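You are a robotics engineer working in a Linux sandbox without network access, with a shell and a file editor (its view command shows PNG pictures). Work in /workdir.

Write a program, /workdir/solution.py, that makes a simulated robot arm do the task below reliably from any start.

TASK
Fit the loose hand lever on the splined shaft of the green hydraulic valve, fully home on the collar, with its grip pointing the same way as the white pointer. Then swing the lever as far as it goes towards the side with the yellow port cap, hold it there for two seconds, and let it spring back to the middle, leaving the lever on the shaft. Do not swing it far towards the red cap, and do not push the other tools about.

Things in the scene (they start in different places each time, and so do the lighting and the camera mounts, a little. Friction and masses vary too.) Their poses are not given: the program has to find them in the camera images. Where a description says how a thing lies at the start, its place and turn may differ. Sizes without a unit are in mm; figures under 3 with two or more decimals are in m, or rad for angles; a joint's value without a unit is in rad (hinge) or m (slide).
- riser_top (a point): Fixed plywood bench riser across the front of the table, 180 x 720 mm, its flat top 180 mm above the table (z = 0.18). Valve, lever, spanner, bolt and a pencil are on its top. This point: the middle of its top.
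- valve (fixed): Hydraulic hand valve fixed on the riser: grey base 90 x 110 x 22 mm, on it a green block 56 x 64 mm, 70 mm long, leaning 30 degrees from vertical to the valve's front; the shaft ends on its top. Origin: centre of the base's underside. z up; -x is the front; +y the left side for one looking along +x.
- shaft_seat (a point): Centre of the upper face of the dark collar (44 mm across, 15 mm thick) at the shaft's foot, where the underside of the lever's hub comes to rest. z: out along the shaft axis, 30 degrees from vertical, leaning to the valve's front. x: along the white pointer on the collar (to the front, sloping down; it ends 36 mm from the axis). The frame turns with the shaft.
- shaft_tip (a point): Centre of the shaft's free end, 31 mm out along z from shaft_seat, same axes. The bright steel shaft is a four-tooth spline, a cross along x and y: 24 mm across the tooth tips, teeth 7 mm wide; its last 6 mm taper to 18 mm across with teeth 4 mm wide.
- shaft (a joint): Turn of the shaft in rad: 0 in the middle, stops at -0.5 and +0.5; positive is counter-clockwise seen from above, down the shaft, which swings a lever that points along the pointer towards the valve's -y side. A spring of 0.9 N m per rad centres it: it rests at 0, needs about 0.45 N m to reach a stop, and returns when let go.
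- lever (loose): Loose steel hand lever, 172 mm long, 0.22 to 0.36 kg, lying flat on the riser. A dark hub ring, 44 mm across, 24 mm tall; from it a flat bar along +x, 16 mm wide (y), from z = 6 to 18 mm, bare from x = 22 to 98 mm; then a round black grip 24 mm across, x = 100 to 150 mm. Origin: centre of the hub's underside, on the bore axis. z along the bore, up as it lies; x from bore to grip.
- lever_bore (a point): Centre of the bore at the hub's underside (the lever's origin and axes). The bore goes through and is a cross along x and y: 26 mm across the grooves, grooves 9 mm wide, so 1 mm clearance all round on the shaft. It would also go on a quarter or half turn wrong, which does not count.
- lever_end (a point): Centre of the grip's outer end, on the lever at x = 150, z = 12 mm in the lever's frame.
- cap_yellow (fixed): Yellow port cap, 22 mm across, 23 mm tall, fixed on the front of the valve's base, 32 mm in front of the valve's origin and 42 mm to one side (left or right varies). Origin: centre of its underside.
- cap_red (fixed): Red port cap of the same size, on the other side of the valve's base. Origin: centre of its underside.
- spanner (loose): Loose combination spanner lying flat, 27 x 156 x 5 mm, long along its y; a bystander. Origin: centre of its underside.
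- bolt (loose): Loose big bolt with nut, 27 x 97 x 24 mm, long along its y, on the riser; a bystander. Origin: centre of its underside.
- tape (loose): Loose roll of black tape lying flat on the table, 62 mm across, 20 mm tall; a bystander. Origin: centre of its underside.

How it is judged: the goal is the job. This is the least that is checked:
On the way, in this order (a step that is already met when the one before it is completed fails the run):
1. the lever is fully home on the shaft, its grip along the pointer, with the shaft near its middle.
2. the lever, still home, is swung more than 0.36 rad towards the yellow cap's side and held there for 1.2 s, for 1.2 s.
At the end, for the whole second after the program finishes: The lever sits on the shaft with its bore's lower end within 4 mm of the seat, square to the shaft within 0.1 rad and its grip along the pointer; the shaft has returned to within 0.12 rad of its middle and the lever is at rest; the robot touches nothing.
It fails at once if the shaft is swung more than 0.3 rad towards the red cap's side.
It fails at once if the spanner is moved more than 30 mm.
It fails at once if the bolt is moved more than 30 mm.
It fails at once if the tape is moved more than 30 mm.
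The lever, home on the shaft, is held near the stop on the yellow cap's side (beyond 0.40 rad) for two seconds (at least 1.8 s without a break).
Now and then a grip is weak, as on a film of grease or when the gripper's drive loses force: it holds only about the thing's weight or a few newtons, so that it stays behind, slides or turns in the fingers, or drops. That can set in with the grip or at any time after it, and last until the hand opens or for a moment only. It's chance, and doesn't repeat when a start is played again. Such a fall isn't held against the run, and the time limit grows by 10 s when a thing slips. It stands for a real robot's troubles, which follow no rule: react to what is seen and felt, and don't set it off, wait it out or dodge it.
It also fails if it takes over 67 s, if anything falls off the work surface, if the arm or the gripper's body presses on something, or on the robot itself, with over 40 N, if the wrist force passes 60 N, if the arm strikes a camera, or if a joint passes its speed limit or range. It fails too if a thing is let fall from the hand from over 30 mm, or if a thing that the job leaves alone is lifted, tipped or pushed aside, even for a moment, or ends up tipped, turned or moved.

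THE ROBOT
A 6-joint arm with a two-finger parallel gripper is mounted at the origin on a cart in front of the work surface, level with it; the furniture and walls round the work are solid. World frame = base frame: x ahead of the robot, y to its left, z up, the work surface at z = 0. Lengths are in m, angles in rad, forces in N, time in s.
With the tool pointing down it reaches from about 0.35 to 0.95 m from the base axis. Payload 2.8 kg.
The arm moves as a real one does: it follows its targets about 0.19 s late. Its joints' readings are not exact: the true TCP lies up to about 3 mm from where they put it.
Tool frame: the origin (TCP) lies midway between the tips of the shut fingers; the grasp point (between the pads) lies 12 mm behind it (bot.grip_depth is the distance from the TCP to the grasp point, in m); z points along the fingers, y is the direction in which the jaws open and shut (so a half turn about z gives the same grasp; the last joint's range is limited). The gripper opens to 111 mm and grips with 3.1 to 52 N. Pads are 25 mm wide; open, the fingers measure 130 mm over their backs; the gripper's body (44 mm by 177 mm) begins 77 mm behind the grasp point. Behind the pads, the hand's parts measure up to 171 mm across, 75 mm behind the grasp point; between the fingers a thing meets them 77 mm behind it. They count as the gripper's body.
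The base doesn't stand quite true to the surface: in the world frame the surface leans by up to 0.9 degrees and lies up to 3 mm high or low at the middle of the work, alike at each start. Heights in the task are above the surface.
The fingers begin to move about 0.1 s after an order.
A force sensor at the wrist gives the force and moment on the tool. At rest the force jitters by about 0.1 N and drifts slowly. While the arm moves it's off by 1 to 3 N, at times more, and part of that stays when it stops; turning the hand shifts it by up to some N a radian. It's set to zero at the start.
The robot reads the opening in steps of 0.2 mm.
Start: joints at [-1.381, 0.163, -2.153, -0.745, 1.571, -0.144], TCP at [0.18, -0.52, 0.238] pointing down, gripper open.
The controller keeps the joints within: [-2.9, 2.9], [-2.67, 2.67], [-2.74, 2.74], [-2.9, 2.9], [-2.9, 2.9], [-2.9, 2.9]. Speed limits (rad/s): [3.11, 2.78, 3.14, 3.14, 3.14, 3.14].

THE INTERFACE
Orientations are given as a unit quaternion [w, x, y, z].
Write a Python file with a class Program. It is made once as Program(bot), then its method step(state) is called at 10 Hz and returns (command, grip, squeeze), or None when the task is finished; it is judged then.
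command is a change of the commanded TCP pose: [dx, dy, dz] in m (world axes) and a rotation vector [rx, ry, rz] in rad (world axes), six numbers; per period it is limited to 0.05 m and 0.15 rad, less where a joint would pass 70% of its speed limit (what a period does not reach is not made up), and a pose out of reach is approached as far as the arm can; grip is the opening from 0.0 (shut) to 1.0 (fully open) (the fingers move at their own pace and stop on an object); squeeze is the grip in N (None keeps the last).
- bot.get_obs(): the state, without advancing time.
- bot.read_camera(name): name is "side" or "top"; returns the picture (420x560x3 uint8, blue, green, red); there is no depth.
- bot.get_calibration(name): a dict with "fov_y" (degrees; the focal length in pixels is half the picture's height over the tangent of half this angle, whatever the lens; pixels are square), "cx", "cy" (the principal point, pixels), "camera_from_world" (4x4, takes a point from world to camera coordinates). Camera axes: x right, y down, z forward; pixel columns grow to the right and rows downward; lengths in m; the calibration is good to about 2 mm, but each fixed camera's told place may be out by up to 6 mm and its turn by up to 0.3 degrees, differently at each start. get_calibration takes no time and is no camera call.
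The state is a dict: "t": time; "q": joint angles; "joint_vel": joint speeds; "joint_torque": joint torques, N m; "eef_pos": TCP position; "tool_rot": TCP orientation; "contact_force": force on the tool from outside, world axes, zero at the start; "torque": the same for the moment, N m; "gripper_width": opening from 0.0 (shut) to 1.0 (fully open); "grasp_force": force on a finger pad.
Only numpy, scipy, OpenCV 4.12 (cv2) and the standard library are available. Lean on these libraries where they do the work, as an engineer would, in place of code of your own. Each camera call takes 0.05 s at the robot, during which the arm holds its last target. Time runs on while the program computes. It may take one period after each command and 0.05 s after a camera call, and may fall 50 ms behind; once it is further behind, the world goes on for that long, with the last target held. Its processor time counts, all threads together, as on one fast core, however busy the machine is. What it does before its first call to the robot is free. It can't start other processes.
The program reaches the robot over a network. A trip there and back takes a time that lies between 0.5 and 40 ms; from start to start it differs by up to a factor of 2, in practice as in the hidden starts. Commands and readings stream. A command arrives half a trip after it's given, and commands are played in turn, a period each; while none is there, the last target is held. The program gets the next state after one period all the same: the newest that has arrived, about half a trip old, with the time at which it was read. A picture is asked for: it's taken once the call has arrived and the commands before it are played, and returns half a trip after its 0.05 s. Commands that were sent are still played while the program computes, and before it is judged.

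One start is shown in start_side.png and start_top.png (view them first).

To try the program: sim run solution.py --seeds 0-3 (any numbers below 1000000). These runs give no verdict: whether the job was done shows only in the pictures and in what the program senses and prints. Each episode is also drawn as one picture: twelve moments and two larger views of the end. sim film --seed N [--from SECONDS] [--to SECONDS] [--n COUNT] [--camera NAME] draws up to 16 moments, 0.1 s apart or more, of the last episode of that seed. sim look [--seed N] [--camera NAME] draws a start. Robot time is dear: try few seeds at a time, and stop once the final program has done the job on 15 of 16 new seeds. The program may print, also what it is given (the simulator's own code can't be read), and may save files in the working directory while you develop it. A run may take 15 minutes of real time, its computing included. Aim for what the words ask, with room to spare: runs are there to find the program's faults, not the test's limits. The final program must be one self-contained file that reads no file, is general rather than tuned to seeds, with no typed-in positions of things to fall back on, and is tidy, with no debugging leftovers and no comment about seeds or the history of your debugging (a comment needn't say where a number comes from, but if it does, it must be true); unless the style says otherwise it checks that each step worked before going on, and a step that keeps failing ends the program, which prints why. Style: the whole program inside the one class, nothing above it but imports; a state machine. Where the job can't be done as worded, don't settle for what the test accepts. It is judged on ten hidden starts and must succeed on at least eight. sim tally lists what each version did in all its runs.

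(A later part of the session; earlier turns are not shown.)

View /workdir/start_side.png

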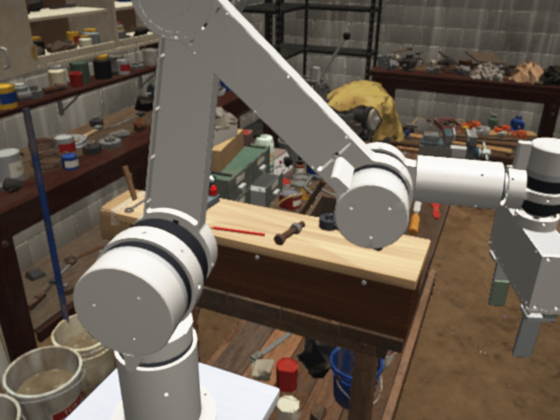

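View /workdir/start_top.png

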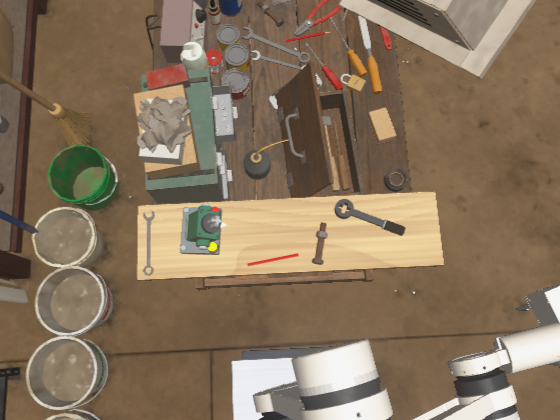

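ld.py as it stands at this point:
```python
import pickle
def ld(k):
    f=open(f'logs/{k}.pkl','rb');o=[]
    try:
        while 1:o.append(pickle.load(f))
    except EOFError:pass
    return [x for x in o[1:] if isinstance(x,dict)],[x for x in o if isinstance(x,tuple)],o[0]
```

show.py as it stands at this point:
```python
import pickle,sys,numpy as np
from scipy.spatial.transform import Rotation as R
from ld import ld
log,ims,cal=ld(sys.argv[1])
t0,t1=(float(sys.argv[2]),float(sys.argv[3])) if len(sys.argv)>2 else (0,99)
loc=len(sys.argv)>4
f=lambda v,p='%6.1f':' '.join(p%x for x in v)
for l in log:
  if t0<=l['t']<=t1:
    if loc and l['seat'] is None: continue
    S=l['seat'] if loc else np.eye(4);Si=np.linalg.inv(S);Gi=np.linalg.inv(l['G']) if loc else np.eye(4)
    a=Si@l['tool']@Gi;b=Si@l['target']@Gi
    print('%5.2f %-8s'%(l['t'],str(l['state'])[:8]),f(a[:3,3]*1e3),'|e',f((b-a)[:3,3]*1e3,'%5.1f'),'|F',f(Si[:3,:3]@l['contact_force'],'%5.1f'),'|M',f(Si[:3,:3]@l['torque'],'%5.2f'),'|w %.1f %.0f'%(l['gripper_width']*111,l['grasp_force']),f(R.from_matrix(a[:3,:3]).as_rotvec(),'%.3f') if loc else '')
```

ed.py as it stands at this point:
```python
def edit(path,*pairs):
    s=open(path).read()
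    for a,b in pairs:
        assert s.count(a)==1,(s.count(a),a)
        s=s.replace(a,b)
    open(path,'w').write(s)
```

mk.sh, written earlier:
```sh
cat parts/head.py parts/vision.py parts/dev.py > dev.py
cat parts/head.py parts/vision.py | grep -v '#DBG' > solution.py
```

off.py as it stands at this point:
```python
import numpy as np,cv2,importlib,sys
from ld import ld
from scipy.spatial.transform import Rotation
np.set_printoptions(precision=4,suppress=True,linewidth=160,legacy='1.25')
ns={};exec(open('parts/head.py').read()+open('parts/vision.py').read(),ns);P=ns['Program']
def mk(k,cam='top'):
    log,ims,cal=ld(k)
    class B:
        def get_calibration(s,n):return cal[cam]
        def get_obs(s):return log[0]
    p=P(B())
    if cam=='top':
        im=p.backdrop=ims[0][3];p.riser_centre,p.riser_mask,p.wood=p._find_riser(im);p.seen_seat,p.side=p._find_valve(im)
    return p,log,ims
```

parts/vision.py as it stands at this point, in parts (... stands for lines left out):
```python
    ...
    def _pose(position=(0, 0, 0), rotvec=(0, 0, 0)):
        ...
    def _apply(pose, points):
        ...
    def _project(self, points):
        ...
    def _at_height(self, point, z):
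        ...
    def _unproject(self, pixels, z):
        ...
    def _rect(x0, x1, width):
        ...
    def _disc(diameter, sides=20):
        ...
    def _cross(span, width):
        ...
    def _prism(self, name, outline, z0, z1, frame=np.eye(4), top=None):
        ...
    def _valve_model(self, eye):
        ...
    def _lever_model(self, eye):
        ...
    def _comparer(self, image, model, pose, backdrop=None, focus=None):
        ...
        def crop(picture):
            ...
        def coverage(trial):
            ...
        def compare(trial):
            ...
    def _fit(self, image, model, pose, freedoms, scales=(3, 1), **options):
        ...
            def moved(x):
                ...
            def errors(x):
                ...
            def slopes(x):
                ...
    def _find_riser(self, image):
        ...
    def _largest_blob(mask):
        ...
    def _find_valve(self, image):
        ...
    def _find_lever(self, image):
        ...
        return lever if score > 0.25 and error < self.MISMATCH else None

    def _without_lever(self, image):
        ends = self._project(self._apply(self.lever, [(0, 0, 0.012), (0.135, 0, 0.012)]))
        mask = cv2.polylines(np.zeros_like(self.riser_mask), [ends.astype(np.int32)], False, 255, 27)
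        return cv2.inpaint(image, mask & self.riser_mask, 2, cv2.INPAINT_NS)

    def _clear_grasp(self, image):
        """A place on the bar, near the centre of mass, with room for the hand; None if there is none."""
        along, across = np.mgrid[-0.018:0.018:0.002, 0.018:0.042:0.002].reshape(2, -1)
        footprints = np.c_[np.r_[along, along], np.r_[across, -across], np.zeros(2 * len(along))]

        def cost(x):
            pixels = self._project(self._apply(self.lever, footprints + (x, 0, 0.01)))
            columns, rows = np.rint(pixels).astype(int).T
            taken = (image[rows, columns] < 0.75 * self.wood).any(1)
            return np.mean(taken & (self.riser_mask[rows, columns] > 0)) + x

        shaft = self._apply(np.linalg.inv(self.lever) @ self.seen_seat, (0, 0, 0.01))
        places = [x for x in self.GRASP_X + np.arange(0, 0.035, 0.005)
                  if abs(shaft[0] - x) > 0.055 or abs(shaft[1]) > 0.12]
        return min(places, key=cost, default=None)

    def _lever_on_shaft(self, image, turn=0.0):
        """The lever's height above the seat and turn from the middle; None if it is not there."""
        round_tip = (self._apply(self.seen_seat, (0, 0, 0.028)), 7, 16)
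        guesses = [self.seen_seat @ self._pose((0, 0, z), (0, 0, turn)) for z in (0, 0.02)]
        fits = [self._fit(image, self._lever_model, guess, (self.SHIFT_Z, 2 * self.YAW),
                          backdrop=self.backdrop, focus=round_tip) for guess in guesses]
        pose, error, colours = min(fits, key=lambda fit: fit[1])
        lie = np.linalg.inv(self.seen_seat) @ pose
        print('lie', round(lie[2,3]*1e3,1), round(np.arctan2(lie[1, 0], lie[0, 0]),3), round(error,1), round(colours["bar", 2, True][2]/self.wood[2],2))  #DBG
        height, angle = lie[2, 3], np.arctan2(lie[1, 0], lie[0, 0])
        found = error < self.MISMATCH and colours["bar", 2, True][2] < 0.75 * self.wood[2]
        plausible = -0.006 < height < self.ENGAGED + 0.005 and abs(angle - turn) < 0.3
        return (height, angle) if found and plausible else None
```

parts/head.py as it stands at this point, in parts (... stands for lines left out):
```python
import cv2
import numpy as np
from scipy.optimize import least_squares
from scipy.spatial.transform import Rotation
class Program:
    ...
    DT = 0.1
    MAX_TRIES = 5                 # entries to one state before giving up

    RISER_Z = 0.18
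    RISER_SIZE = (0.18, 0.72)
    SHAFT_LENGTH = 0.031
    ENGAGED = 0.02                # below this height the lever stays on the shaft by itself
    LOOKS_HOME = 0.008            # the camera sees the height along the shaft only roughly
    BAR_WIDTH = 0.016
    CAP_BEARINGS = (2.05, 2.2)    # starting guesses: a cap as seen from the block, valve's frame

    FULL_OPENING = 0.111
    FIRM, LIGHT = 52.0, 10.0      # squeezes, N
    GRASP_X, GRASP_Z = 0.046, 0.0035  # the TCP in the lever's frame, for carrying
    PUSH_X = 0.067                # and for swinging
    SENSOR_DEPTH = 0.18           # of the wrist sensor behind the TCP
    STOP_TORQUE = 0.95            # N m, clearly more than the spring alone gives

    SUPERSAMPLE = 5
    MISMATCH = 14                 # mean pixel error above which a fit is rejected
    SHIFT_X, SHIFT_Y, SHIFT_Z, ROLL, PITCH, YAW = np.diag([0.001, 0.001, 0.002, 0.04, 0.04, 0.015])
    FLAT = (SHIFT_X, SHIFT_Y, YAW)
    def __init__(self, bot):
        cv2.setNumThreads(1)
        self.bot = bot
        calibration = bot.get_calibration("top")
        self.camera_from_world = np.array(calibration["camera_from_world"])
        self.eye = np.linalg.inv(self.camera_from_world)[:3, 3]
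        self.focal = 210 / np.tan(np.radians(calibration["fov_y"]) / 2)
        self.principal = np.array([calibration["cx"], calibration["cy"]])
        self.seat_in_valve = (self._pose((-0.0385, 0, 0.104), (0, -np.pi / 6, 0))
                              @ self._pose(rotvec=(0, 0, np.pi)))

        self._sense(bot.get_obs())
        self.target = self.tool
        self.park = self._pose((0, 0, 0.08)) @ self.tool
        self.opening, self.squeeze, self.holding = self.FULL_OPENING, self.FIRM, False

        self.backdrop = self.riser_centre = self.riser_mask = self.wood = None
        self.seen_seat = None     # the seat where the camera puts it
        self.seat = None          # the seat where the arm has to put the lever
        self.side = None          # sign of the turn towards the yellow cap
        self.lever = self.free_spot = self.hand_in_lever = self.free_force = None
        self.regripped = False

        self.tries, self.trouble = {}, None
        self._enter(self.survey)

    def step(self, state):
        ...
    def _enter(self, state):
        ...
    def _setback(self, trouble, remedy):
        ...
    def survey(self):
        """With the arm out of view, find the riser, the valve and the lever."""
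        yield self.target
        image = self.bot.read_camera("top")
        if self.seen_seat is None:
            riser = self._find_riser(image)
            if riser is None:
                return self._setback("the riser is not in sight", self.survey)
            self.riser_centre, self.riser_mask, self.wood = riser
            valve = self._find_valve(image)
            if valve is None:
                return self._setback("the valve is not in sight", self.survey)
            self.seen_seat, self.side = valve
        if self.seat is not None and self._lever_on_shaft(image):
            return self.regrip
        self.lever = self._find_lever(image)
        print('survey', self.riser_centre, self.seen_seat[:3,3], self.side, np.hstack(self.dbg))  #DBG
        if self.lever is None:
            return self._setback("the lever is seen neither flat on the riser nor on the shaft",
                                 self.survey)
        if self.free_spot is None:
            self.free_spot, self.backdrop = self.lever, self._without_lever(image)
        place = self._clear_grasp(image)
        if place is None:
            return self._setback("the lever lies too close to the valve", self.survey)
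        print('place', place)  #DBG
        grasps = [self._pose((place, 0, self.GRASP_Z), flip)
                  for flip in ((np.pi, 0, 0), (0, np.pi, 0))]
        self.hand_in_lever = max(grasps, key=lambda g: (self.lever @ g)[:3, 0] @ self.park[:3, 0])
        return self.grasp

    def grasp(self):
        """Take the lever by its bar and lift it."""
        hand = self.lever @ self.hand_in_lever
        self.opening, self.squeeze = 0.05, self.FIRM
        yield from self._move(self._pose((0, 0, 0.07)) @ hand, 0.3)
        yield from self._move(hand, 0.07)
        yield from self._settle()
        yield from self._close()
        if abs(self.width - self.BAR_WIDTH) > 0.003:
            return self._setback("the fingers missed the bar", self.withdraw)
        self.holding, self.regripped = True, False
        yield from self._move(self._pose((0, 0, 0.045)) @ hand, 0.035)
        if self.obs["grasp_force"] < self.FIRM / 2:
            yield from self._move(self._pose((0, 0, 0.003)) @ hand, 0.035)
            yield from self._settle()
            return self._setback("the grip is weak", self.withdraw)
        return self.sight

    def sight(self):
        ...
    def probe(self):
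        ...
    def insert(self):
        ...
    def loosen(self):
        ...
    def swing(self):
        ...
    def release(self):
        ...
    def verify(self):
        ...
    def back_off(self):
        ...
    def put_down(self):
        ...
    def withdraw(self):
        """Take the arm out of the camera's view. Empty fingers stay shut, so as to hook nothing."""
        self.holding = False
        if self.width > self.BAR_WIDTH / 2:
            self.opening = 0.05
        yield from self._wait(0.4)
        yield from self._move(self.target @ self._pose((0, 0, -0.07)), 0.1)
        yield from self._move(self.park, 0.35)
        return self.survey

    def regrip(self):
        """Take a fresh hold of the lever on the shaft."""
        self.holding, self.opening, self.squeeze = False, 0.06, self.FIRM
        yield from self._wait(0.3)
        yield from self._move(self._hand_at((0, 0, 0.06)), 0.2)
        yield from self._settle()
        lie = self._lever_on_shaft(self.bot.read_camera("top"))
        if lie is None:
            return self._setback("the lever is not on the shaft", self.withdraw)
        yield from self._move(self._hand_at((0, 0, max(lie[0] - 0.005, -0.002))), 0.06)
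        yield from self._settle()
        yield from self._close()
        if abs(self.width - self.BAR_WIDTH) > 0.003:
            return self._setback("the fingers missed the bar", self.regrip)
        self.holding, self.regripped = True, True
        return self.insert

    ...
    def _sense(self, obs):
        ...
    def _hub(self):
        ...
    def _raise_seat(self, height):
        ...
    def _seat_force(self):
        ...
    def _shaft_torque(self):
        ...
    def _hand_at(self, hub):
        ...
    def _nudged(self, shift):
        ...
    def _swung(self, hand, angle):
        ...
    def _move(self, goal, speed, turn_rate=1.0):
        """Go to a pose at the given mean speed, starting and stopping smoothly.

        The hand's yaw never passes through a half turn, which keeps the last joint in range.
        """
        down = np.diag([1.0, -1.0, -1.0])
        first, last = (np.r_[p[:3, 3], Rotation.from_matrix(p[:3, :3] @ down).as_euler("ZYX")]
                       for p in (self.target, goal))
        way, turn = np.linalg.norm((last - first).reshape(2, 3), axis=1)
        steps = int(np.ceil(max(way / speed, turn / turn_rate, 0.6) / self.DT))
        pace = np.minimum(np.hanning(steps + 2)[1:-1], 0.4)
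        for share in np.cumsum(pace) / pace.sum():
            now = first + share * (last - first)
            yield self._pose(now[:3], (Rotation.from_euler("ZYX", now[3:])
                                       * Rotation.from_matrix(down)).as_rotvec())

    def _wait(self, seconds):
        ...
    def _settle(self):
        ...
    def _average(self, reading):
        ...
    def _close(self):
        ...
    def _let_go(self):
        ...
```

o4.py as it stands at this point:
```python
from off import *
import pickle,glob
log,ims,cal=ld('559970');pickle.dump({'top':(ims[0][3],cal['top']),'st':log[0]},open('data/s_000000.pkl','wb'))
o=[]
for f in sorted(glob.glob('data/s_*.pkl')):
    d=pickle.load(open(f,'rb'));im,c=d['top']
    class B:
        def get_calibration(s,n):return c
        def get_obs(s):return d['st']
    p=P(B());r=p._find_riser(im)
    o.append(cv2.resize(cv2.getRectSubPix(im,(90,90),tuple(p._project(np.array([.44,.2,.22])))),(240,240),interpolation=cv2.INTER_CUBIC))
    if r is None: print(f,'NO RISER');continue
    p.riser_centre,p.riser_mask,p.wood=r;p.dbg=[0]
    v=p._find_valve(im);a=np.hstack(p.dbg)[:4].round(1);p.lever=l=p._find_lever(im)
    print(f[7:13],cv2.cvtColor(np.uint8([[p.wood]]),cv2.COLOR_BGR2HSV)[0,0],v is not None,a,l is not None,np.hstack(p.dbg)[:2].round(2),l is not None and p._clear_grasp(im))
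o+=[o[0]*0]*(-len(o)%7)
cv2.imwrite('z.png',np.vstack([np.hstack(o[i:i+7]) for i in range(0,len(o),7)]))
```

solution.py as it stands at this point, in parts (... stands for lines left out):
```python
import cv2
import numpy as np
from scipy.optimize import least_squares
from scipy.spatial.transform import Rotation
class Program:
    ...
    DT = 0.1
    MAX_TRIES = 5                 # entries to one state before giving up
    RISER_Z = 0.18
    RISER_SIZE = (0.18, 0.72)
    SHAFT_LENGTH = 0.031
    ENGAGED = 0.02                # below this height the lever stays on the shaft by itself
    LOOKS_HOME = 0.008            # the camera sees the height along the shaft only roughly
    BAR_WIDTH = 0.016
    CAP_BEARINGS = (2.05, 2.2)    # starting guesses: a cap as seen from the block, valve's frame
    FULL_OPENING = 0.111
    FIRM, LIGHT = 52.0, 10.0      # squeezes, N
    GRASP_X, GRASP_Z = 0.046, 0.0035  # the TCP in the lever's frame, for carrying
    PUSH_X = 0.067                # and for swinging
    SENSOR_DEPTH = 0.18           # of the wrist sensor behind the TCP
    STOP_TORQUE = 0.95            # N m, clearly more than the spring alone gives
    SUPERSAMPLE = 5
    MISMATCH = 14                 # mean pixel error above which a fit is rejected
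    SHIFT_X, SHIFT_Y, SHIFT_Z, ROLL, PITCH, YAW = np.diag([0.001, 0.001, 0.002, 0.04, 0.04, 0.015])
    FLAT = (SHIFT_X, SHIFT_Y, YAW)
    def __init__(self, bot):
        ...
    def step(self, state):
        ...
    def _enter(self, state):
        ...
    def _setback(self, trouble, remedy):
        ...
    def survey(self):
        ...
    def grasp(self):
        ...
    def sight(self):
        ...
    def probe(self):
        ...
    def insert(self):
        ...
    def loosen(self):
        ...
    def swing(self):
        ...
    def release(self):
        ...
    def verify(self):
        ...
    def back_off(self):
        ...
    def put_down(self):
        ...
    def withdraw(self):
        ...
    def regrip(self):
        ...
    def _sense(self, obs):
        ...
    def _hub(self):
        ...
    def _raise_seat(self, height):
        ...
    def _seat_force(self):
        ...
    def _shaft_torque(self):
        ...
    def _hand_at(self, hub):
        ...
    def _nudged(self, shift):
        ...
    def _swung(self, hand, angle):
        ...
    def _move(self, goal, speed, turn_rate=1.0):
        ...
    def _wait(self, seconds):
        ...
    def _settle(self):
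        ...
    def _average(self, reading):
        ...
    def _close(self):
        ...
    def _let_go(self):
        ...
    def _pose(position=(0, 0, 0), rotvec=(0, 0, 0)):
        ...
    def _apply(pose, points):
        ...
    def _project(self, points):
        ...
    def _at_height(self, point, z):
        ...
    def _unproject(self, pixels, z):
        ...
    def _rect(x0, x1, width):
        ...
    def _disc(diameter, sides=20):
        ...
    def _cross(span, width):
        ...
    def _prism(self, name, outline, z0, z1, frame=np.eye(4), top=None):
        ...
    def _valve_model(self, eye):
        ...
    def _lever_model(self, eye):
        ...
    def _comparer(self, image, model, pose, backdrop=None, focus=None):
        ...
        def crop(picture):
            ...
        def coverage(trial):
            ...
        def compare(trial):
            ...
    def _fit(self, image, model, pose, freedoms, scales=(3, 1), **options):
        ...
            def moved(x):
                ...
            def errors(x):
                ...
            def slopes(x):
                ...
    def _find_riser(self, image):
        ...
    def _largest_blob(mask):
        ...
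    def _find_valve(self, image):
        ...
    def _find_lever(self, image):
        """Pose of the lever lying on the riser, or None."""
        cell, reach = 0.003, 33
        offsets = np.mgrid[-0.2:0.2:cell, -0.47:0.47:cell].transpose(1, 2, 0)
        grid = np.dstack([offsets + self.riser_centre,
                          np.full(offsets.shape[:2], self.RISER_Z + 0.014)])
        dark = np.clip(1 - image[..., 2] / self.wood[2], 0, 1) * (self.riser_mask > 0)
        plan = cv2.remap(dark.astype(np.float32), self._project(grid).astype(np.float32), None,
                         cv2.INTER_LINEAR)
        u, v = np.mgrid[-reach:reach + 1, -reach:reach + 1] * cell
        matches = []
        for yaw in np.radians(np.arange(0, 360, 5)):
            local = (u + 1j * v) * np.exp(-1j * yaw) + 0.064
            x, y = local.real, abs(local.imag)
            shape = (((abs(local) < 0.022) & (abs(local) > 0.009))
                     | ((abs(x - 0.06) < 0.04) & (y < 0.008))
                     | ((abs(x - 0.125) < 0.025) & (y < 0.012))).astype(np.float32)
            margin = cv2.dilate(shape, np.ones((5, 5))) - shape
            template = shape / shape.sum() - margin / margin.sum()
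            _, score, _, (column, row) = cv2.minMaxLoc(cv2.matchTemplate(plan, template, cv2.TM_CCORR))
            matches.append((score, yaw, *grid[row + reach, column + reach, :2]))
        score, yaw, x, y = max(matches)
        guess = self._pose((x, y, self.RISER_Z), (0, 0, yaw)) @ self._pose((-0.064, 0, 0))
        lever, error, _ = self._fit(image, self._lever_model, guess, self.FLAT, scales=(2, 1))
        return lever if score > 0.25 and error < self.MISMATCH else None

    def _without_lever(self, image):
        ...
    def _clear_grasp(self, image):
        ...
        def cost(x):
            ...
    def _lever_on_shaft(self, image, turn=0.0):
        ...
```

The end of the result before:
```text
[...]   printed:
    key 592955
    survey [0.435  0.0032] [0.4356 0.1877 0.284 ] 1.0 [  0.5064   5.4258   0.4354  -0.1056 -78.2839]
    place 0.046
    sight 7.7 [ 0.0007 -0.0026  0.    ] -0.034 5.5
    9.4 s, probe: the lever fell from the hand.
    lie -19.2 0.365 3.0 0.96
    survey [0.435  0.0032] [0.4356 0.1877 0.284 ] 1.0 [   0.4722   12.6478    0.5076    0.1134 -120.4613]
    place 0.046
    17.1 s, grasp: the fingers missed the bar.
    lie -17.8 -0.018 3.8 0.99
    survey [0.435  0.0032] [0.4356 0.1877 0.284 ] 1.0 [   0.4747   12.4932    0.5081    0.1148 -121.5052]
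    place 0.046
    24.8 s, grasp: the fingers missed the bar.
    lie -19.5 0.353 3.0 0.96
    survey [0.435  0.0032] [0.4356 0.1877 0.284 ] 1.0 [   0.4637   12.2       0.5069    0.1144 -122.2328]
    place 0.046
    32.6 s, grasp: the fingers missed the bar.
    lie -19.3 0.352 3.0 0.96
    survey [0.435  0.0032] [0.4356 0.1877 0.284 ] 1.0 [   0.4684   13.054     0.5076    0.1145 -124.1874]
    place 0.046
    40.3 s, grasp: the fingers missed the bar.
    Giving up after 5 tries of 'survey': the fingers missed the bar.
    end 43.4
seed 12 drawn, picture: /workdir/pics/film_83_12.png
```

```bash
cd /workdir; python3 - <<'E'
from ld import ld
import cv2,numpy as np
o=[]
for k in('510331','592955'):
    log,ims,cal=ld(k);S=[i for i in ims if i[2]=='survey'];o.append(np.hstack([S[1][3][160:300,160:360],S[2][3][160:300,160:360]]))
    for l in log:
        if np.linalg.norm(l['contact_force'])>25 and l['t']<24: print(k,round(l['t'],1),l['state'],l['contact_force'].round(),l['eef_pos'].round(3),round(l['gripper_width']*111,1))
    print('q',np.min([l['q'] for l in log],0).round(2),np.max([l['q'] for l in log],0).round(2))
    l=max(log,key=lambda l:abs(l['joint_vel']).max());print(l['t'],l['state'],l['joint_vel'].round(2))
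cv2.imwrite('z.png',cv2.resize(np.vstack(o),None,fx=4,fy=4,interpolation=cv2.INTER_CUBIC))
E
python3 show.py 510331 15 16;python3 show.py 592955 16.2 17.3
```

View /workdir/z.png

```text
510331 14.7 grasp [-3. -5. 32.] [ 0.445 -0.052  0.2  ] 50.0
510331 14.8 grasp [ -1. -12.  41.] [ 0.448 -0.054  0.198] 50.0
q [-1.38 -0.53 -2.6  -1.15  1.44 -2.21] [-0.08  0.16 -2.   -0.04  2.09  2.38]
17.85 withdraw [-1.02 -0.    0.2   0.16  0.   -2.17]
592955 9.3 probe [-11. -28.  18.] [0.426 0.127 0.306] 13.3
592955 9.4 withdraw [-11. -33.  19.] [0.427 0.13  0.308] 3.3
592955 9.5 withdraw [ -9. -37.  20.] [0.428 0.131 0.309] 0.4
592955 9.6 withdraw [-10. -39.  20.] [0.428 0.131 0.309] 0.4
592955 9.7 withdraw [-10. -39.  20.] [0.428 0.131 0.309] 0.4
592955 9.8 withdraw [-10. -39.  20.] [0.428 0.131 0.309] 0.4
592955 9.9 withdraw [-10. -39.  19.] [0.429 0.131 0.309] 0.4
592955 10.0 withdraw [ -8. -32.  13.] [0.429 0.131 0.31 ] 0.4
q [-1.38 -0.45 -2.45 -1.    1.57 -0.14] [-0.01  0.17 -2.02  0.08  2.13  2.16]
42.4333 withdraw [-1.12 -0.25 -0.    0.23 -0.   -1.72]
15.05 grasp     440.4  -49.8  184.9 |e  -1.0   2.2  -1.4 |F   0.5  -1.2   0.9 |M -0.28 -0.11 -0.03 |w 50.0 1 
15.15 grasp     440.2  -49.0  184.7 |e  -0.8   1.4  -1.2 |F   0.9  -1.4   1.7 |M -0.29 -0.16 -0.02 |w 50.0 1 
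15.25 grasp     440.0  -48.5  184.4 |e  -0.6   0.9  -0.9 |F   0.7  -1.5   1.2 |M -0.26 -0.20 -0.01 |w 50.0 1 
15.35 grasp     439.8  -48.2  184.3 |e  -0.3   0.7  -0.8 |F   0.5  -1.4   1.0 |M -0.24 -0.17 -0.02 |w 50.0 1 
15.45 grasp     439.7  -48.1  184.2 |e  -0.3   0.6  -0.7 |F   0.8  -1.7   1.1 |M -0.33 -0.19 -0.01 |w 46.6 1 
15.55 grasp     439.7  -48.0  184.2 |e  -0.3   0.5  -0.7 |F  -1.0  -2.4   2.0 |M -0.55  0.05 -0.13 |w 37.1 51 
15.65 grasp     439.9  -47.7  184.3 |e  -0.5   0.2  -0.8 |F  -4.0   0.3   9.8 |M  0.17  0.65  0.09 |w 25.9 52 
15.75 grasp     439.9  -47.7  184.3 |e  -0.5   0.2  -0.8 |F   0.7   0.2   4.3 |M  0.14 -0.12 -0.04 |w 25.2 54 
15.85 withdraw  439.9  -47.8  184.4 |e  -0.5   0.2  -0.9 |F   0.5   0.3   4.5 |M  0.19 -0.13 -0.02 |w 25.2 54 
15.95 withdraw  439.9  -47.7  184.3 |e  -0.5   0.2  -0.8 |F   0.5   0.5   4.3 |M  0.16 -0.10 -0.03 |w 25.2 54 
16.21 grasp     485.7   72.7  188.5 |e  -1.5   1.0  -5.0 |F   0.4  -0.0   0.9 |M -0.03 -0.02 -0.01 |w 50.0 0 
16.31 grasp     485.0   72.7  185.2 |e  -0.7   1.0  -1.7 |F  -0.2  -0.0   0.1 |M -0.00 -0.03 -0.01 |w 50.0 0 
16.41 grasp     485.0   72.7  185.0 |e  -0.7   1.0  -1.5 |F  -0.0  -0.0   0.3 |M -0.05 -0.02  0.01 |w 50.0 0 
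16.51 grasp     484.9   73.2  185.0 |e  -0.6   0.5  -1.5 |F  -0.2   0.4   0.3 |M -0.00 -0.03 -0.00 |w 50.0 0 
16.61 grasp     484.7   73.4  184.9 |e  -0.4   0.3  -1.4 |F  -0.3   0.3   0.3 |M -0.02 -0.03 -0.01 |w 50.0 0 
16.71 grasp     484.6   73.4  184.8 |e  -0.3   0.3  -1.3 |F  -0.3  -0.1   0.3 |M -0.01 -0.03 -0.00 |w 45.8 0 
16.81 grasp     484.5   73.4  184.7 |e  -0.2   0.3  -1.2 |F  -0.2  -0.0   0.1 |M -0.03 -0.02  0.00 |w 34.7 0 
16.91 grasp     484.5   73.4  184.7 |e  -0.2   0.3  -1.2 |F  -0.4   0.3   0.2 |M -0.02 -0.02 -0.02 |w 22.6 0 
17.01 grasp     484.5   73.5  184.6 |e  -0.2   0.3  -1.1 |F  -0.6   0.7   2.4 |M  0.11  0.06 -0.05 |w 11.7 52 
17.11 withdraw  484.7   73.4  184.6 |e  -0.4   0.3  -1.1 |F  -2.4  -0.3   7.3 |M -0.06  0.43 -0.00 |w 11.7 52 
17.21 withdraw  484.8   73.4  184.6 |e  -0.5   0.3  -1.1 |F  -2.5  -0.3   7.7 |M -0.06  0.50  0.00 |w 11.7 52
```

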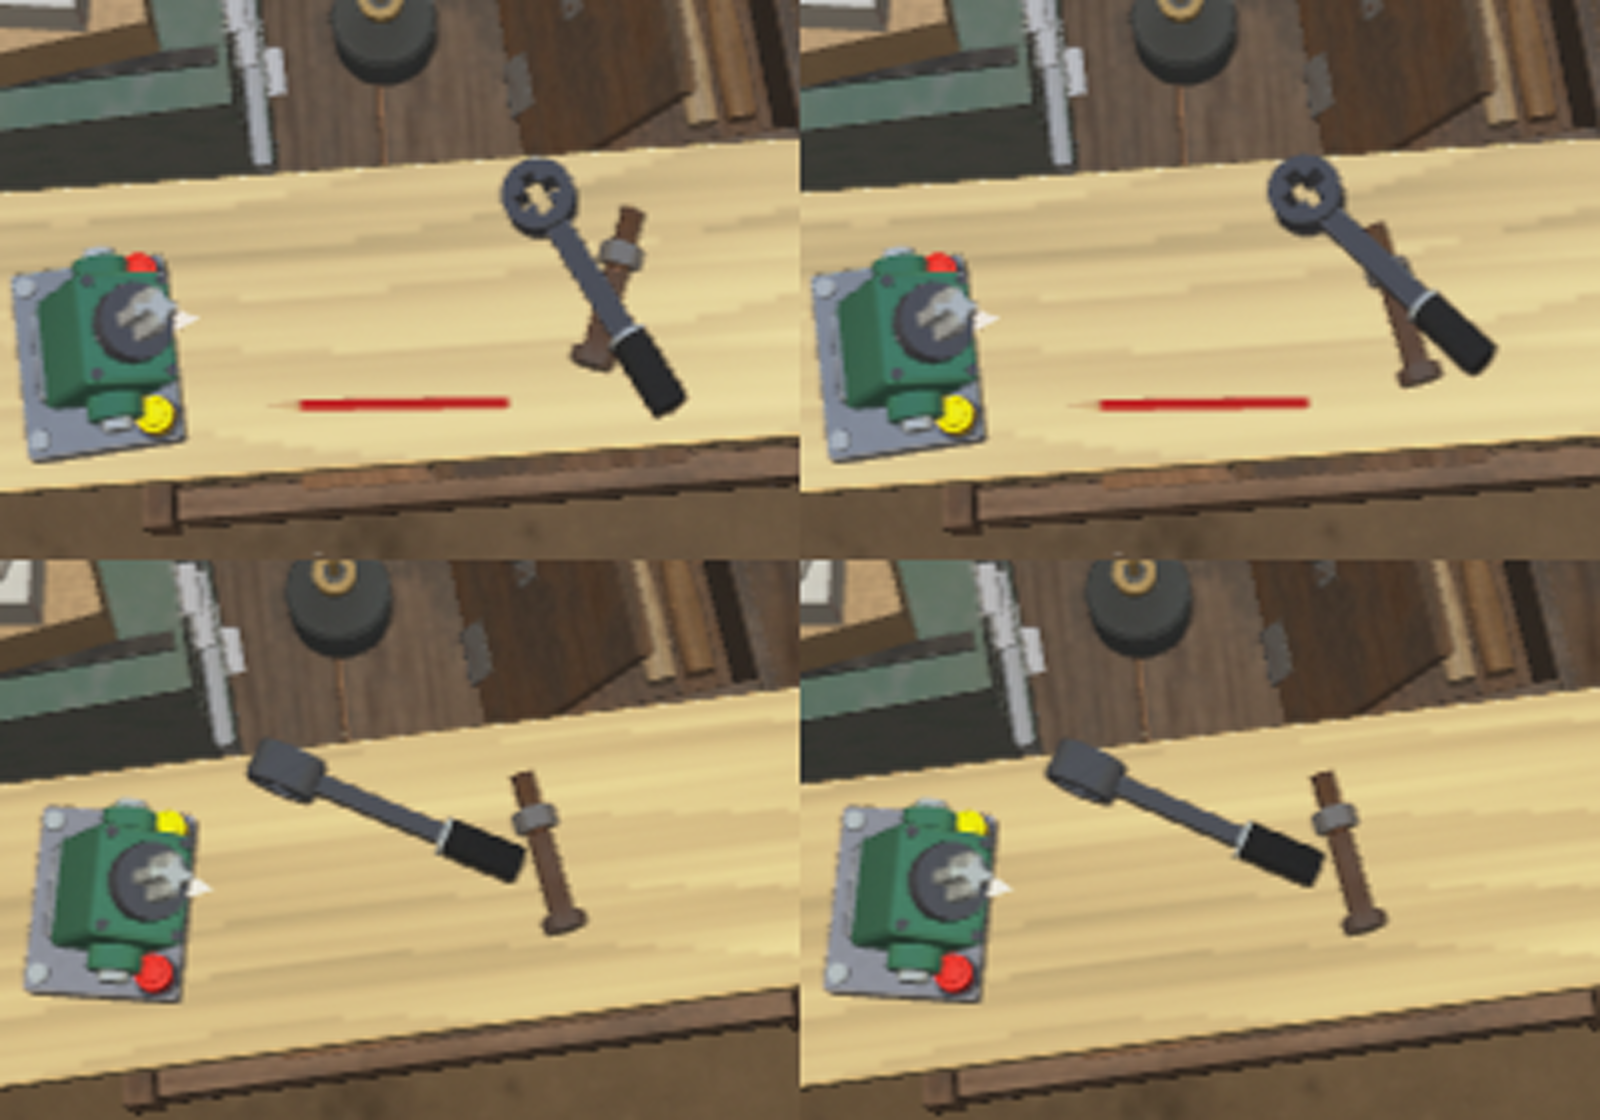

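```bash
cd /workdir; cp logs/510331.pkl logs/C.pkl; python3 - <<'E'
from ed import edit
s=open('parts/vision.py').read()
a=s.index("    def _clear_grasp");b=s.index('    def _lever_on_shaft')
s=s[:a]+'''    def _clear_grasp(self, image):
        """Where to take the lever, and its width there; None if the valve leaves the hand no room.

        The bar near the centre of mass is best; the hub serves if things lie in the fingers' way.
        """
        along, across = np.mgrid[-0.018:0.018:0.002, 0.005:0.03:0.002].reshape(2, -1)

        def cost(grasp):
            x, width = grasp
            beside = np.outer((-1, 1), across + width / 2).ravel()
            swept = np.c_[np.tile(along, 2) + x, beside, np.full(len(beside), 0.012)]
            columns, rows = np.rint(self._project(self._apply(self.lever, swept))).astype(int).T
            taken = (image[rows, columns] < 0.75 * self.wood).any(1)
            return np.mean(taken & (self.riser_mask[rows, columns] > 0)) + 2 * abs(x - self.GRASP_X)

        grasps = [(self.GRASP_X + 0.005 * k, self.BAR_WIDTH) for k in range(7)] + [(0, self.HUB_WIDTH)]
        shaft = self._apply(np.linalg.inv(self.lever) @ self.seen_seat, (0, 0, 0.01))
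        roomy = [g for g in grasps if abs(shaft[0] - g[0]) > 0.055 or abs(shaft[1]) > 0.12]
        return min(roomy, key=cost, default=None)

'''+s[b:]
open('parts/vision.py','w').write(s)
edit('parts/head.py',
("    BAR_WIDTH = 0.016\n","    BAR_WIDTH, BAR_THICKNESS, HUB_WIDTH = 0.016, 0.012, 0.044\n"),
("    FIRM, LIGHT","    FINGER_ROOM = 0.034           # opening beyond the width of what is taken\n    FIRM, LIGHT"),
("""        place = self._clear_grasp(image)
        if place is None:""","""        choice = self._clear_grasp(image)
        if choice is None:"""),
("        print('place', place)","        place, self.grasp_width = choice\n        print('place', place)"),
("self.hand_in_lever = self.free_force = None","self.hand_in_lever = None\n        self.grasp_width = self.free_force = None"),
('"""Take the lever by its bar and lift it."""','"""Take the lever and lift it. Held by the hub, it is only moved to a free spot."""'),
("self.opening, self.squeeze = 0.05, self.FIRM","self.opening, self.squeeze = self.grasp_width + self.FINGER_ROOM, self.FIRM"),
("""        if abs(self.width - self.BAR_WIDTH) > 0.003:
            return self._setback("the fingers missed the bar", self.withdraw)""","""        if abs(self.width - self.BAR_THICKNESS) < 0.001:
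            return self._setback("the lever lies on its edge", self.withdraw)
        if abs(self.width - self.grasp_width) > 0.003:
            return self._setback("the fingers missed the lever", self.withdraw)"""),
("        return self.sight\n","        return self.sight if self.grasp_width == self.BAR_WIDTH else self.put_down\n"),
("            self.opening = 0.05\n","            self.opening = min(self.width + self.FINGER_ROOM, self.FULL_OPENING)\n"),
("max(way / speed, turn / turn_rate, 0.6)","max(np.hypot(way / speed, turn / turn_rate), 0.6)"),
)
E
cat > o7.py <<'E'
from off import *
p,log,ims=mk('C')
for i in ims:
    if i[2]=='survey': p.lever=p._find_lever(i[3]);print(p._clear_grasp(i[3]))
E
python3 o7.py; python3 o4.py | grep -o '(.*)' | sort | uniq -c
sh mk.sh
inj(){ python3 -c "open('inj.py','w').write(open('dev.py').read()+open('parts/inject.py').read()%'''$1''')"; }
inj '{"510331":("sight",2.0,0)}'; sim run inj.py --seeds 9
```

```text
(0.046, 0.016)
(0, 0.044)
(0.046, 0.016)
(0.046, 0.016)
seed 9: stopped at 67.00 s: out of time (67.0 s, 0.79 s of it while the program computed)
  peaks (forces smoothed over 0.04 s; joint_speed as a share of its limit): {'wrist_N': 15.86, 'joint_speed': 0.49}
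  printed:
    key 510331
    survey [0.4414 0.0001] [0.4281 0.2114 0.284 ] -1.0 [ 0.5359  5.2137  0.4405 -0.2421 93.8405]
    place 0.046
    8.4 s, sight: the lever fell from the hand.
    survey [0.4414 0.0001] [0.4281 0.2114 0.284 ] -1.0 [   0.484     7.2074    0.4871    0.0113 -143.1794]
    place 0.046
    sight 20.5 [0.0091 0.0073 0.    ] -0.163 7.9
    20.5 s, sight: the lever has shifted in the fingers.
    survey [0.4414 0.0001] [0.4281 0.2114 0.284 ] -1.0 [ 0.5351  5.0348  0.4479 -0.2298 94.1953]
    place 0.046
    sight 40.3 [-0.0073  0.0067 -0.    ] 0.0 5.3
    probe 45.1 3.6
    insert 54.0 [-0.2045  1.1683 -0.5446] [ 1.663  -3.8993 16.0699]
    lie 3.4 -0.027 4.5 0.34
    swing 62.9 0.674 1.04
    lie 1.7 -0.645 4.0 0.34
    Held at the stop for 2.2 s, the lever seen at -0.65 rad.
seed 9 drawn, picture: /workdir/pics/film_84_9.png
1 run
Traceback (most recent call last):
  File "/workdir/o4.py", line 15, in <module>
    print(f[7:13],cv2.cvtColor(np.uint8([[p.wood]]),cv2.COLOR_BGR2HSV)[0,0],v is not None,a,l is not None,np.hstack(p.dbg)[:2].round(2),l is not None and p._clear_grasp(im))
                                                                                                                                                          ~~~~~~~~~~~~~~^^^^
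  File "<string>", line 684, in _clear_grasp
ValueError: matmul: Input operand 1 does not have enough dimensions (has 0, gufunc core with signature (n?,k),(k,m?)->(n?,m?) requires 1)
```

```bash
cd /workdir; sed -i 's/v=p._find_valve(im);/v=p._find_valve(im);p.seen_seat=v[0];/' o4.py; python3 o4.py | grep -o '(.*)' | sort | uniq -c; awk 'length>102{print FILENAME": "FNR" "length}' solution.py; grep -n -i 'dbg\|seed' solution.py; sed -n 1,330p solution.py
```

```text
     41 (0.046, 0.016)
solution.py: 89 103
solution.py: 648 103
solution.py: 675 103
import cv2
import numpy as np
from scipy.optimize import least_squares
from scipy.spatial.transform import Rotation


class Program:
    """Fits the hand lever on the valve's shaft, swings it to the yellow side and lets it return.

    survey -> grasp -> sight -> probe -> insert -> loosen -> swing -> release -> verify,
    with back_off, put_down, withdraw and regrip to recover from a slip or a miss.
    Each state is a generator: it yields one TCP target a period and returns the next state.

    The camera's calibration is coarser than the spline's clearance, so the held hub
    is measured in the same camera as the shaft, and a touch supplies the depth.
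    """

    DT = 0.1
    MAX_TRIES = 5                 # entries to one state before giving up

    RISER_Z = 0.18
    RISER_SIZE = (0.18, 0.72)
    SHAFT_LENGTH = 0.031
    ENGAGED = 0.02                # below this height the lever stays on the shaft by itself
    LOOKS_HOME = 0.008            # the camera sees the height along the shaft only roughly
    BAR_WIDTH, BAR_THICKNESS, HUB_WIDTH = 0.016, 0.012, 0.044
    CAP_BEARINGS = (2.05, 2.2)    # starting guesses: a cap as seen from the block, valve's frame

    FULL_OPENING = 0.111
    FINGER_ROOM = 0.034           # opening beyond the width of what is taken
    FIRM, LIGHT = 52.0, 10.0      # squeezes, N
    GRASP_X, GRASP_Z = 0.046, 0.0035  # the TCP in the lever's frame, for carrying
    PUSH_X = 0.067                # and for swinging
    SENSOR_DEPTH = 0.18           # of the wrist sensor behind the TCP
    STOP_TORQUE = 0.95            # N m, clearly more than the spring alone gives

    SUPERSAMPLE = 5
    MISMATCH = 14                 # mean pixel error above which a fit is rejected
    SHIFT_X, SHIFT_Y, SHIFT_Z, ROLL, PITCH, YAW = np.diag([0.001, 0.001, 0.002, 0.04, 0.04, 0.015])
    FLAT = (SHIFT_X, SHIFT_Y, YAW)

    def __init__(self, bot):
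        cv2.setNumThreads(1)
        self.bot = bot
        calibration = bot.get_calibration("top")
        self.camera_from_world = np.array(calibration["camera_from_world"])
        self.eye = np.linalg.inv(self.camera_from_world)[:3, 3]
        self.focal = 210 / np.tan(np.radians(calibration["fov_y"]) / 2)
        self.principal = np.array([calibration["cx"], calibration["cy"]])
        self.seat_in_valve = (self._pose((-0.0385, 0, 0.104), (0, -np.pi / 6, 0))
                              @ self._pose(rotvec=(0, 0, np.pi)))

        self._sense(bot.get_obs())
        self.target = self.tool
        self.park = self._pose((0, 0, 0.08)) @ self.tool
        self.opening, self.squeeze, self.holding = self.FULL_OPENING, self.FIRM, False

        self.backdrop = self.riser_centre = self.riser_mask = self.wood = None
        self.seen_seat = None     # the seat where the camera puts it
        self.seat = None          # the seat where the arm has to put the lever
        self.side = None          # sign of the turn towards the yellow cap
        self.lever = self.free_spot = self.hand_in_lever = None
        self.grasp_width = self.free_force = None
        self.regripped = False

        self.tries, self.trouble = {}, None
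        self._enter(self.survey)

    def step(self, state):
        self._sense(state)
        if self.holding and self.width < self.BAR_WIDTH / 2:
            self._enter(self._setback("the lever fell from the hand", self.withdraw))
        while self.state:
            try:
                goal = next(self.activity)
            except StopIteration as finished:
                self._enter(finished.value)
                continue
            turn = Rotation.from_matrix(goal[:3, :3] @ self.target[:3, :3].T).as_rotvec()
            command = np.r_[goal[:3, 3] - self.target[:3, 3], turn]
            self.target = goal
            return command, self.opening / self.FULL_OPENING, self.squeeze
        return None

    def _enter(self, state):
        if state:
            self.tries[state] = self.tries.get(state, 0) + 1
            if self.tries[state] > self.MAX_TRIES:
                print(f"Giving up after {self.MAX_TRIES} tries of '{state.__name__}': {self.trouble}.")
                state = None
        self.state, self.activity = state, state() if state else None

    def _setback(self, trouble, remedy):
        self.trouble = trouble
        print(f"{self.obs['t']:.1f} s, {self.state.__name__}: {trouble}.")
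        return remedy

    # -------------------------------------------------------------- states

    def survey(self):
        """With the arm out of view, find the riser, the valve and the lever."""
        yield self.target
        image = self.bot.read_camera("top")
        if self.seen_seat is None:
            riser = self._find_riser(image)
            if riser is None:
                return self._setback("the riser is not in sight", self.survey)
            self.riser_centre, self.riser_mask, self.wood = riser
            valve = self._find_valve(image)
            if valve is None:
                return self._setback("the valve is not in sight", self.survey)
            self.seen_seat, self.side = valve
        if self.seat is not None and self._lever_on_shaft(image):
            return self.regrip
        self.lever = self._find_lever(image)
        if self.lever is None:
            return self._setback("the lever is seen neither flat on the riser nor on the shaft",
                                 self.survey)
        if self.free_spot is None:
            self.free_spot, self.backdrop = self.lever, self._without_lever(image)
        choice = self._clear_grasp(image)
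        if choice is None:
            return self._setback("the lever lies too close to the valve", self.survey)
        place, self.grasp_width = choice
        grasps = [self._pose((place, 0, self.GRASP_Z), flip)
                  for flip in ((np.pi, 0, 0), (0, np.pi, 0))]
        self.hand_in_lever = max(grasps, key=lambda g: (self.lever @ g)[:3, 0] @ self.park[:3, 0])
        return self.grasp

    def grasp(self):
        """Take the lever and lift it. Held by the hub, it is only moved to a free spot."""
        hand = self.lever @ self.hand_in_lever
        self.opening, self.squeeze = self.grasp_width + self.FINGER_ROOM, self.FIRM
        yield from self._move(self._pose((0, 0, 0.07)) @ hand, 0.3)
        yield from self._move(hand, 0.07)
        yield from self._settle()
        yield from self._close()
        if abs(self.width - self.BAR_THICKNESS) < 0.001:
            return self._setback("the lever lies on its edge", self.withdraw)
        if abs(self.width - self.grasp_width) > 0.003:
            return self._setback("the fingers missed the lever", self.withdraw)
        self.holding, self.regripped = True, False
        yield from self._move(self._pose((0, 0, 0.045)) @ hand, 0.035)
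        if self.obs["grasp_force"] < self.FIRM / 2:
            yield from self._move(self._pose((0, 0, 0.003)) @ hand, 0.035)
            yield from self._settle()
            return self._setback("the grip is weak", self.withdraw)
        return self.sight if self.grasp_width == self.BAR_WIDTH else self.put_down

    def sight(self):
        """Carry the lever, square to the shaft, to the valve's front and measure its hub there."""
        front = self.seen_seat @ self._pose((0.07, 0, 0.075))
        front[0, 3] = self.riser_centre[0]
        yield from self._move(front @ self.hand_in_lever, 0.2)
        yield from self._settle()
        image = self.bot.read_camera("top")
        expected = self.tool @ np.linalg.inv(self.hand_in_lever)
        middle = (0, 0, 0.012)
        shifts = (self.SHIFT_X, self.SHIFT_Y)
        seen, _, _ = self._fit(image, self._lever_model, expected, shifts, (6, 3),
                               backdrop=self.backdrop, focus=(self._apply(expected, middle), 0, 20))
        seen, error, _ = self._fit(image, self._lever_model, seen,
                                   (*shifts, self.PITCH - self.SHIFT_X / 2), (2, 1.5, 1),
                                   backdrop=self.backdrop, focus=(self._apply(seen, middle), 0, 14))
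        slip = np.linalg.inv(expected) @ seen
        pitch = Rotation.from_matrix(slip[:3, :3]).as_rotvec()[1]
        if error > self.MISMATCH or abs(pitch) > 0.12 or np.linalg.norm(slip[:3, 3]) > 0.025:
            return self._setback("the lever has shifted in the fingers", self.put_down)
        if self.obs["grasp_force"] < self.FIRM / 2:
            return self._setback("the grip is weak", self.put_down)
        pads = self._pose((self.hand_in_lever[0, 3], 0, 0.012))
        turned = pads @ self._pose(rotvec=(0, pitch, 0)) @ np.linalg.inv(pads)
        self.hand_in_lever = np.linalg.inv(turned) @ self.hand_in_lever
        offset = self._apply(expected @ turned, middle) - self._apply(seen, middle)
        self.seat = self._pose(offset) @ self.seen_seat
        self._raise_seat(-offset @ self.seat[:3, 2])
        return self.probe

    def probe(self):
        """Touch the shaft's tip with the hub's rim, to place the seat along the line of sight."""
        yield from self._move(self._hand_at((0.02, 0, self.SHAFT_LENGTH + 0.02)), 0.08)
        yield from self._move(self._hand_at((-0.011, 0, self.SHAFT_LENGTH + 0.013)), 0.04)
        yield from self._settle()
        recent = [self._seat_force()[2]] * 6
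        while self._seat_force()[2] - np.median(recent[-8:]) < 1.5:
            if self._hub()[2] < self.SHAFT_LENGTH - 0.009:
                return self._setback("the shaft's tip was not felt", self.back_off)
            recent.append(self._seat_force()[2])
            yield self._nudged((0, 0, -0.0004))
        excess = self._hub()[2] - self.SHAFT_LENGTH
        for _ in range(7):
            yield self._nudged((0, 0, 0.001))
        yield from self._wait(0.3)
        self._raise_seat(excess)
        yield from self._move(self._hand_at((0, 0, self.SHAFT_LENGTH + 0.005)), 0.014)
        yield from self._settle()
        self.free_force = yield from self._average(self._seat_force)
        return self.insert

    def insert(self):
        """Feed the hub down the shaft, giving way to side forces, until the collar stops it."""
        heights = []
        for _ in range(round(12 / self.DT)):
            force = self._seat_force() - self.free_force
            height = self._hub()[2]
            heights.append(height)
            if force[2] > 9 and len(heights) > 5 and heights[-6] - height < 0.0004:
                if abs(height) < 0.002 or (self.regripped and height < self.ENGAGED):
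                    return self.loosen
                break
            if height < -0.005:
                return self._setback("the collar was not felt", self.regrip)
            sideways = 6e-5 * (force[:2] - np.clip(force[:2], -0.7, 0.7))
            feed = 0.0009 if 0.006 < height < 0.023 and force[2] < 4 else 0.0005
            yield self._nudged(np.clip([*sideways, feed * (force[2] / 12 - 1)], -0.001, 0.001))
        if heights[-1] < self.ENGAGED:
            return self._setback("the hub did not stop at the collar's depth", self.regrip)
        return self._setback("the hub did not go on the shaft", self.back_off)

    def loosen(self):
        """Give the bar some play, slide out along it for leverage, and see that the hub is home."""
        self.holding, self.opening = False, self.BAR_WIDTH + 0.006
        yield from self._wait(0.3)
        yield from self._move(self._nudged((self.PUSH_X - self.hand_in_lever[0, 3], 0, -0.004)), 0.03)
        yield from self._wait(0.3)
        lie = self._lever_on_shaft(self.bot.read_camera("top"))
        if lie is None:
            return self._setback("the lever is not on the shaft", self.withdraw)
        if lie[0] > self.LOOKS_HOME:
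            return self._setback("the lever is not fully home", self.regrip)
        return self.swing

    def swing(self):
        """Push the lever round until the stop is felt, and hold it there."""
        idle = yield from self._average(self._shaft_torque)
        start, angle, held = self.target, 0.0, 0.0
        for _ in range(round(10 / self.DT)):
            torque = self._shaft_torque() - idle
            at_stop = angle > 0.45 and torque > self.STOP_TORQUE - 0.1
            held = held + self.DT if at_stop else 0.0
            if held > 2.15:
                lie = self._lever_on_shaft(self.bot.read_camera("top"), self.side * 0.55)
                if lie and self.side * lie[1] > 0.42:
                    print(f"Held at the stop for {held:.1f} s, the lever seen at {lie[1]:+.2f} rad.")
                    return self.release
                break
            if angle > 0.9:
                break
            if angle < 0.48 and torque < self.STOP_TORQUE:
                angle += min(0.005 + 0.3 * angle, 0.03, 0.008 + 0.3 * (0.48 - angle))
            else:
                angle += np.clip(0.018 * (self.STOP_TORQUE + 0.1 - torque), -0.008, 0.008)
            yield self._swung(start, angle)
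        yield from self._let_go()
        return self._setback("the lever was not held at the stop", self.regrip)

    def release(self):
        """Let the spring take the lever back, and lift the hand clear."""
        yield from self._let_go()
        yield from self._move(self._hand_at((0.01, 0, 0.06)), 0.08)
        yield from self._settle()
        return self.verify

    def verify(self):
        """See that the lever is still home, and back in the middle."""
        yield self.target
        lie = self._lever_on_shaft(self.bot.read_camera("top"))
        if lie is None:
            return self._setback("the lever came off the shaft", self.withdraw)
        if lie[0] > self.LOOKS_HOME or abs(lie[1]) > 0.2:
            return self._setback("the lever is not home in the middle", self.regrip)
        print(f"Done: the lever is home and has sprung back to {lie[1]:+.2f} rad.")
        return None

    def back_off(self):
        """Lift the lever off the shaft."""
        rise = self.SHAFT_LENGTH + 0.025 - self._hub()[2]
        yield from self._move(self._nudged((0, 0, rise)), 0.02)
        yield from self._move(self._hand_at((0.07, 0, 0.08)), 0.1)
        return self.put_down

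    def put_down(self):
        """Lay the lever where it first lay, held lightly so that the riser can level it."""
        hand = self.free_spot @ self.hand_in_lever
        yield from self._move(self._pose((0, 0, 0.1)) @ hand, 0.2)
        for goal in self._move(self._pose((0, 0, 0.02)) @ hand, 0.06):
            yield goal
            if self.obs["contact_force"][2] > 4:
                break
        yield from self._wait(0.3)
        self.squeeze = self.LIGHT
        yield from self._move(hand, 0.025)
        yield from self._settle()
        return self.withdraw

    def withdraw(self):
        """Take the arm out of the camera's view. Empty fingers stay shut, so as to hook nothing."""
        self.holding = False
        if self.width > self.BAR_WIDTH / 2:
            self.opening = min(self.width + self.FINGER_ROOM, self.FULL_OPENING)
        yield from self._wait(0.4)
        yield from self._move(self.target @ self._pose((0, 0, -0.07)), 0.1)
        yield from self._move(self.park, 0.35)
        return self.survey

    def regrip(self):
        """Take a fresh hold of the lever on the shaft."""
        self.holding, self.opening, self.squeeze = False, 0.06, self.FIRM
        yield from self._wait(0.3)
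        yield from self._move(self._hand_at((0, 0, 0.06)), 0.2)
        yield from self._settle()
        lie = self._lever_on_shaft(self.bot.read_camera("top"))
        if lie is None:
            return self._setback("the lever is not on the shaft", self.withdraw)
        yield from self._move(self._hand_at((0, 0, max(lie[0] - 0.005, -0.002))), 0.06)
        yield from self._settle()
        yield from self._close()
        if abs(self.width - self.BAR_WIDTH) > 0.003:
            return self._setback("the fingers missed the bar", self.regrip)
        self.holding, self.regripped = True, True
        return self.insert

    # ---------------------------------------------------- motion and touch

    def _sense(self, obs):
        self.obs = obs
        turn = Rotation.from_quat(obs["tool_rot"], scalar_first=True)
        self.tool = self._pose(obs["eef_pos"], turn.as_rotvec())
        self.width = obs["gripper_width"] * self.FULL_OPENING
```

```bash
cd /workdir; cat > o8.py <<'E'
from off import *
for k in 'AB':
  p,log,ims=mk(k)
  for i in ims:
    if i[2]=='survey' and p._lever_on_shaft(i[3]):
        T,e,_=p._fit(i[3],p._lever_model,p.seen_seat@p._pose((0,0,.001),(0,.04,0)),(p.SHIFT_Z,p.PITCH/2,p.YAW),(3,2,1,1),backdrop=p.backdrop,focus=(p._apply(p.seen_seat,(0,0,.028)),7,85))
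        D=np.linalg.inv(p.seen_seat)@T;print('==>',k,round(i[1]),'z mm',round(D[2,3]*1e3,1),Rotation.from_matrix(D[:3,:3]).as_rotvec(),round(e,1))
E
python3 o8.py | grep '==>'
python3 - <<'E'
from ed import edit
edit('parts/head.py',
("SHIFT_Z, ROLL, PITCH, YAW = np.diag([0.001, 0.001, 0.002, 0.04, 0.04, 0.015])","SHIFT_Z, _, PITCH, YAW = np.diag([0.001, 0.001, 0.002, 0, 0.04, 0.015])"),
("""f"Giving up after {self.MAX_TRIES} tries of '{state.__name__}': {self.trouble}.\"""","""f"Giving up after {self.MAX_TRIES} tries: {self.trouble}.\""""),
("        pads = self._pose(","        # A small turn in the fingers is made up for by the hand; the rest shifts the seat.\n        pads = self._pose("),
("            if angle < 0.48 and","            # Briskly through the free travel, then by feel.\n            if angle < 0.48 and"))
edit('parts/vision.py',
("            _, score, _, (column, row) = cv2.minMaxLoc(cv2.matchTemplate(plan, template, cv2.TM_CCORR))","            response = cv2.matchTemplate(plan, template, cv2.TM_CCORR)\n            _, score, _, (column, row) = cv2.minMaxLoc(response)"),
(" for k in range(7)] + [(0, self.HUB_WIDTH)]"," for k in range(7)]\n        grasps.append((0, self.HUB_WIDTH))"))
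E
sh mk.sh; sim run solution.py --seeds 1000-1003
```

```text
==> A 60 z mm 0.1 [-0.0003  0.1134 -0.0167] 0.5
==> B 37 z mm 1.9 [0.0006 0.1299 0.0238] 0.6
==> B 47 z mm 1.6 [0.0006 0.1269 0.025 ] 0.6
==> B 58 z mm 1.1 [0.0005 0.1201 0.0228] 0.6
seed 1000: ran (35.2 s, 0.72 s of it while the program computed)
  peaks (forces smoothed over 0.04 s; joint_speed as a share of its limit): {'wrist_N': 20.63, 'joint_speed': 0.4}
  printed:
    Held at the stop for 2.2 s, the lever seen at +0.59 rad.
    Done: the lever is home and has sprung back to +0.01 rad.
seed 1001: ran (37.66 s, 0.87 s of it while the program computed)
  peaks (forces smoothed over 0.04 s; joint_speed as a share of its limit): {'wrist_N': 23.37, 'joint_speed': 0.4}
  printed:
    Held at the stop for 2.2 s, the lever seen at +0.60 rad.
    Done: the lever is home and has sprung back to -0.02 rad.
seed 1002: ran (37.78 s, 0.81 s of it while the program computed)
  peaks (forces smoothed over 0.04 s; joint_speed as a share of its limit): {'wrist_N': 19.78, 'joint_speed': 0.31}
  printed:
    Held at the stop for 2.2 s, the lever seen at -0.64 rad.
    Done: the lever is home and has sprung back to -0.04 rad.
seed 1003: ran (38.86 s, 0.88 s of it while the program computed)
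  peaks (forces smoothed over 0.04 s; joint_speed as a share of its limit): {'wrist_N': 32.68, 'joint_speed': 0.43}
  printed:
    Held at the stop for 2.2 s, the lever seen at +0.59 rad.
    Done: the lever is home and has sprung back to -0.03 rad.
seed 1000 drawn, picture: /workdir/pics/film_88_1000.png
seed 1001 drawn, picture: /workdir/pics/film_88_1001.png
seed 1002 drawn, picture: /workdir/pics/film_88_1002.png
seed 1003 drawn, picture: /workdir/pics/film_88_1003.png
4 run
```

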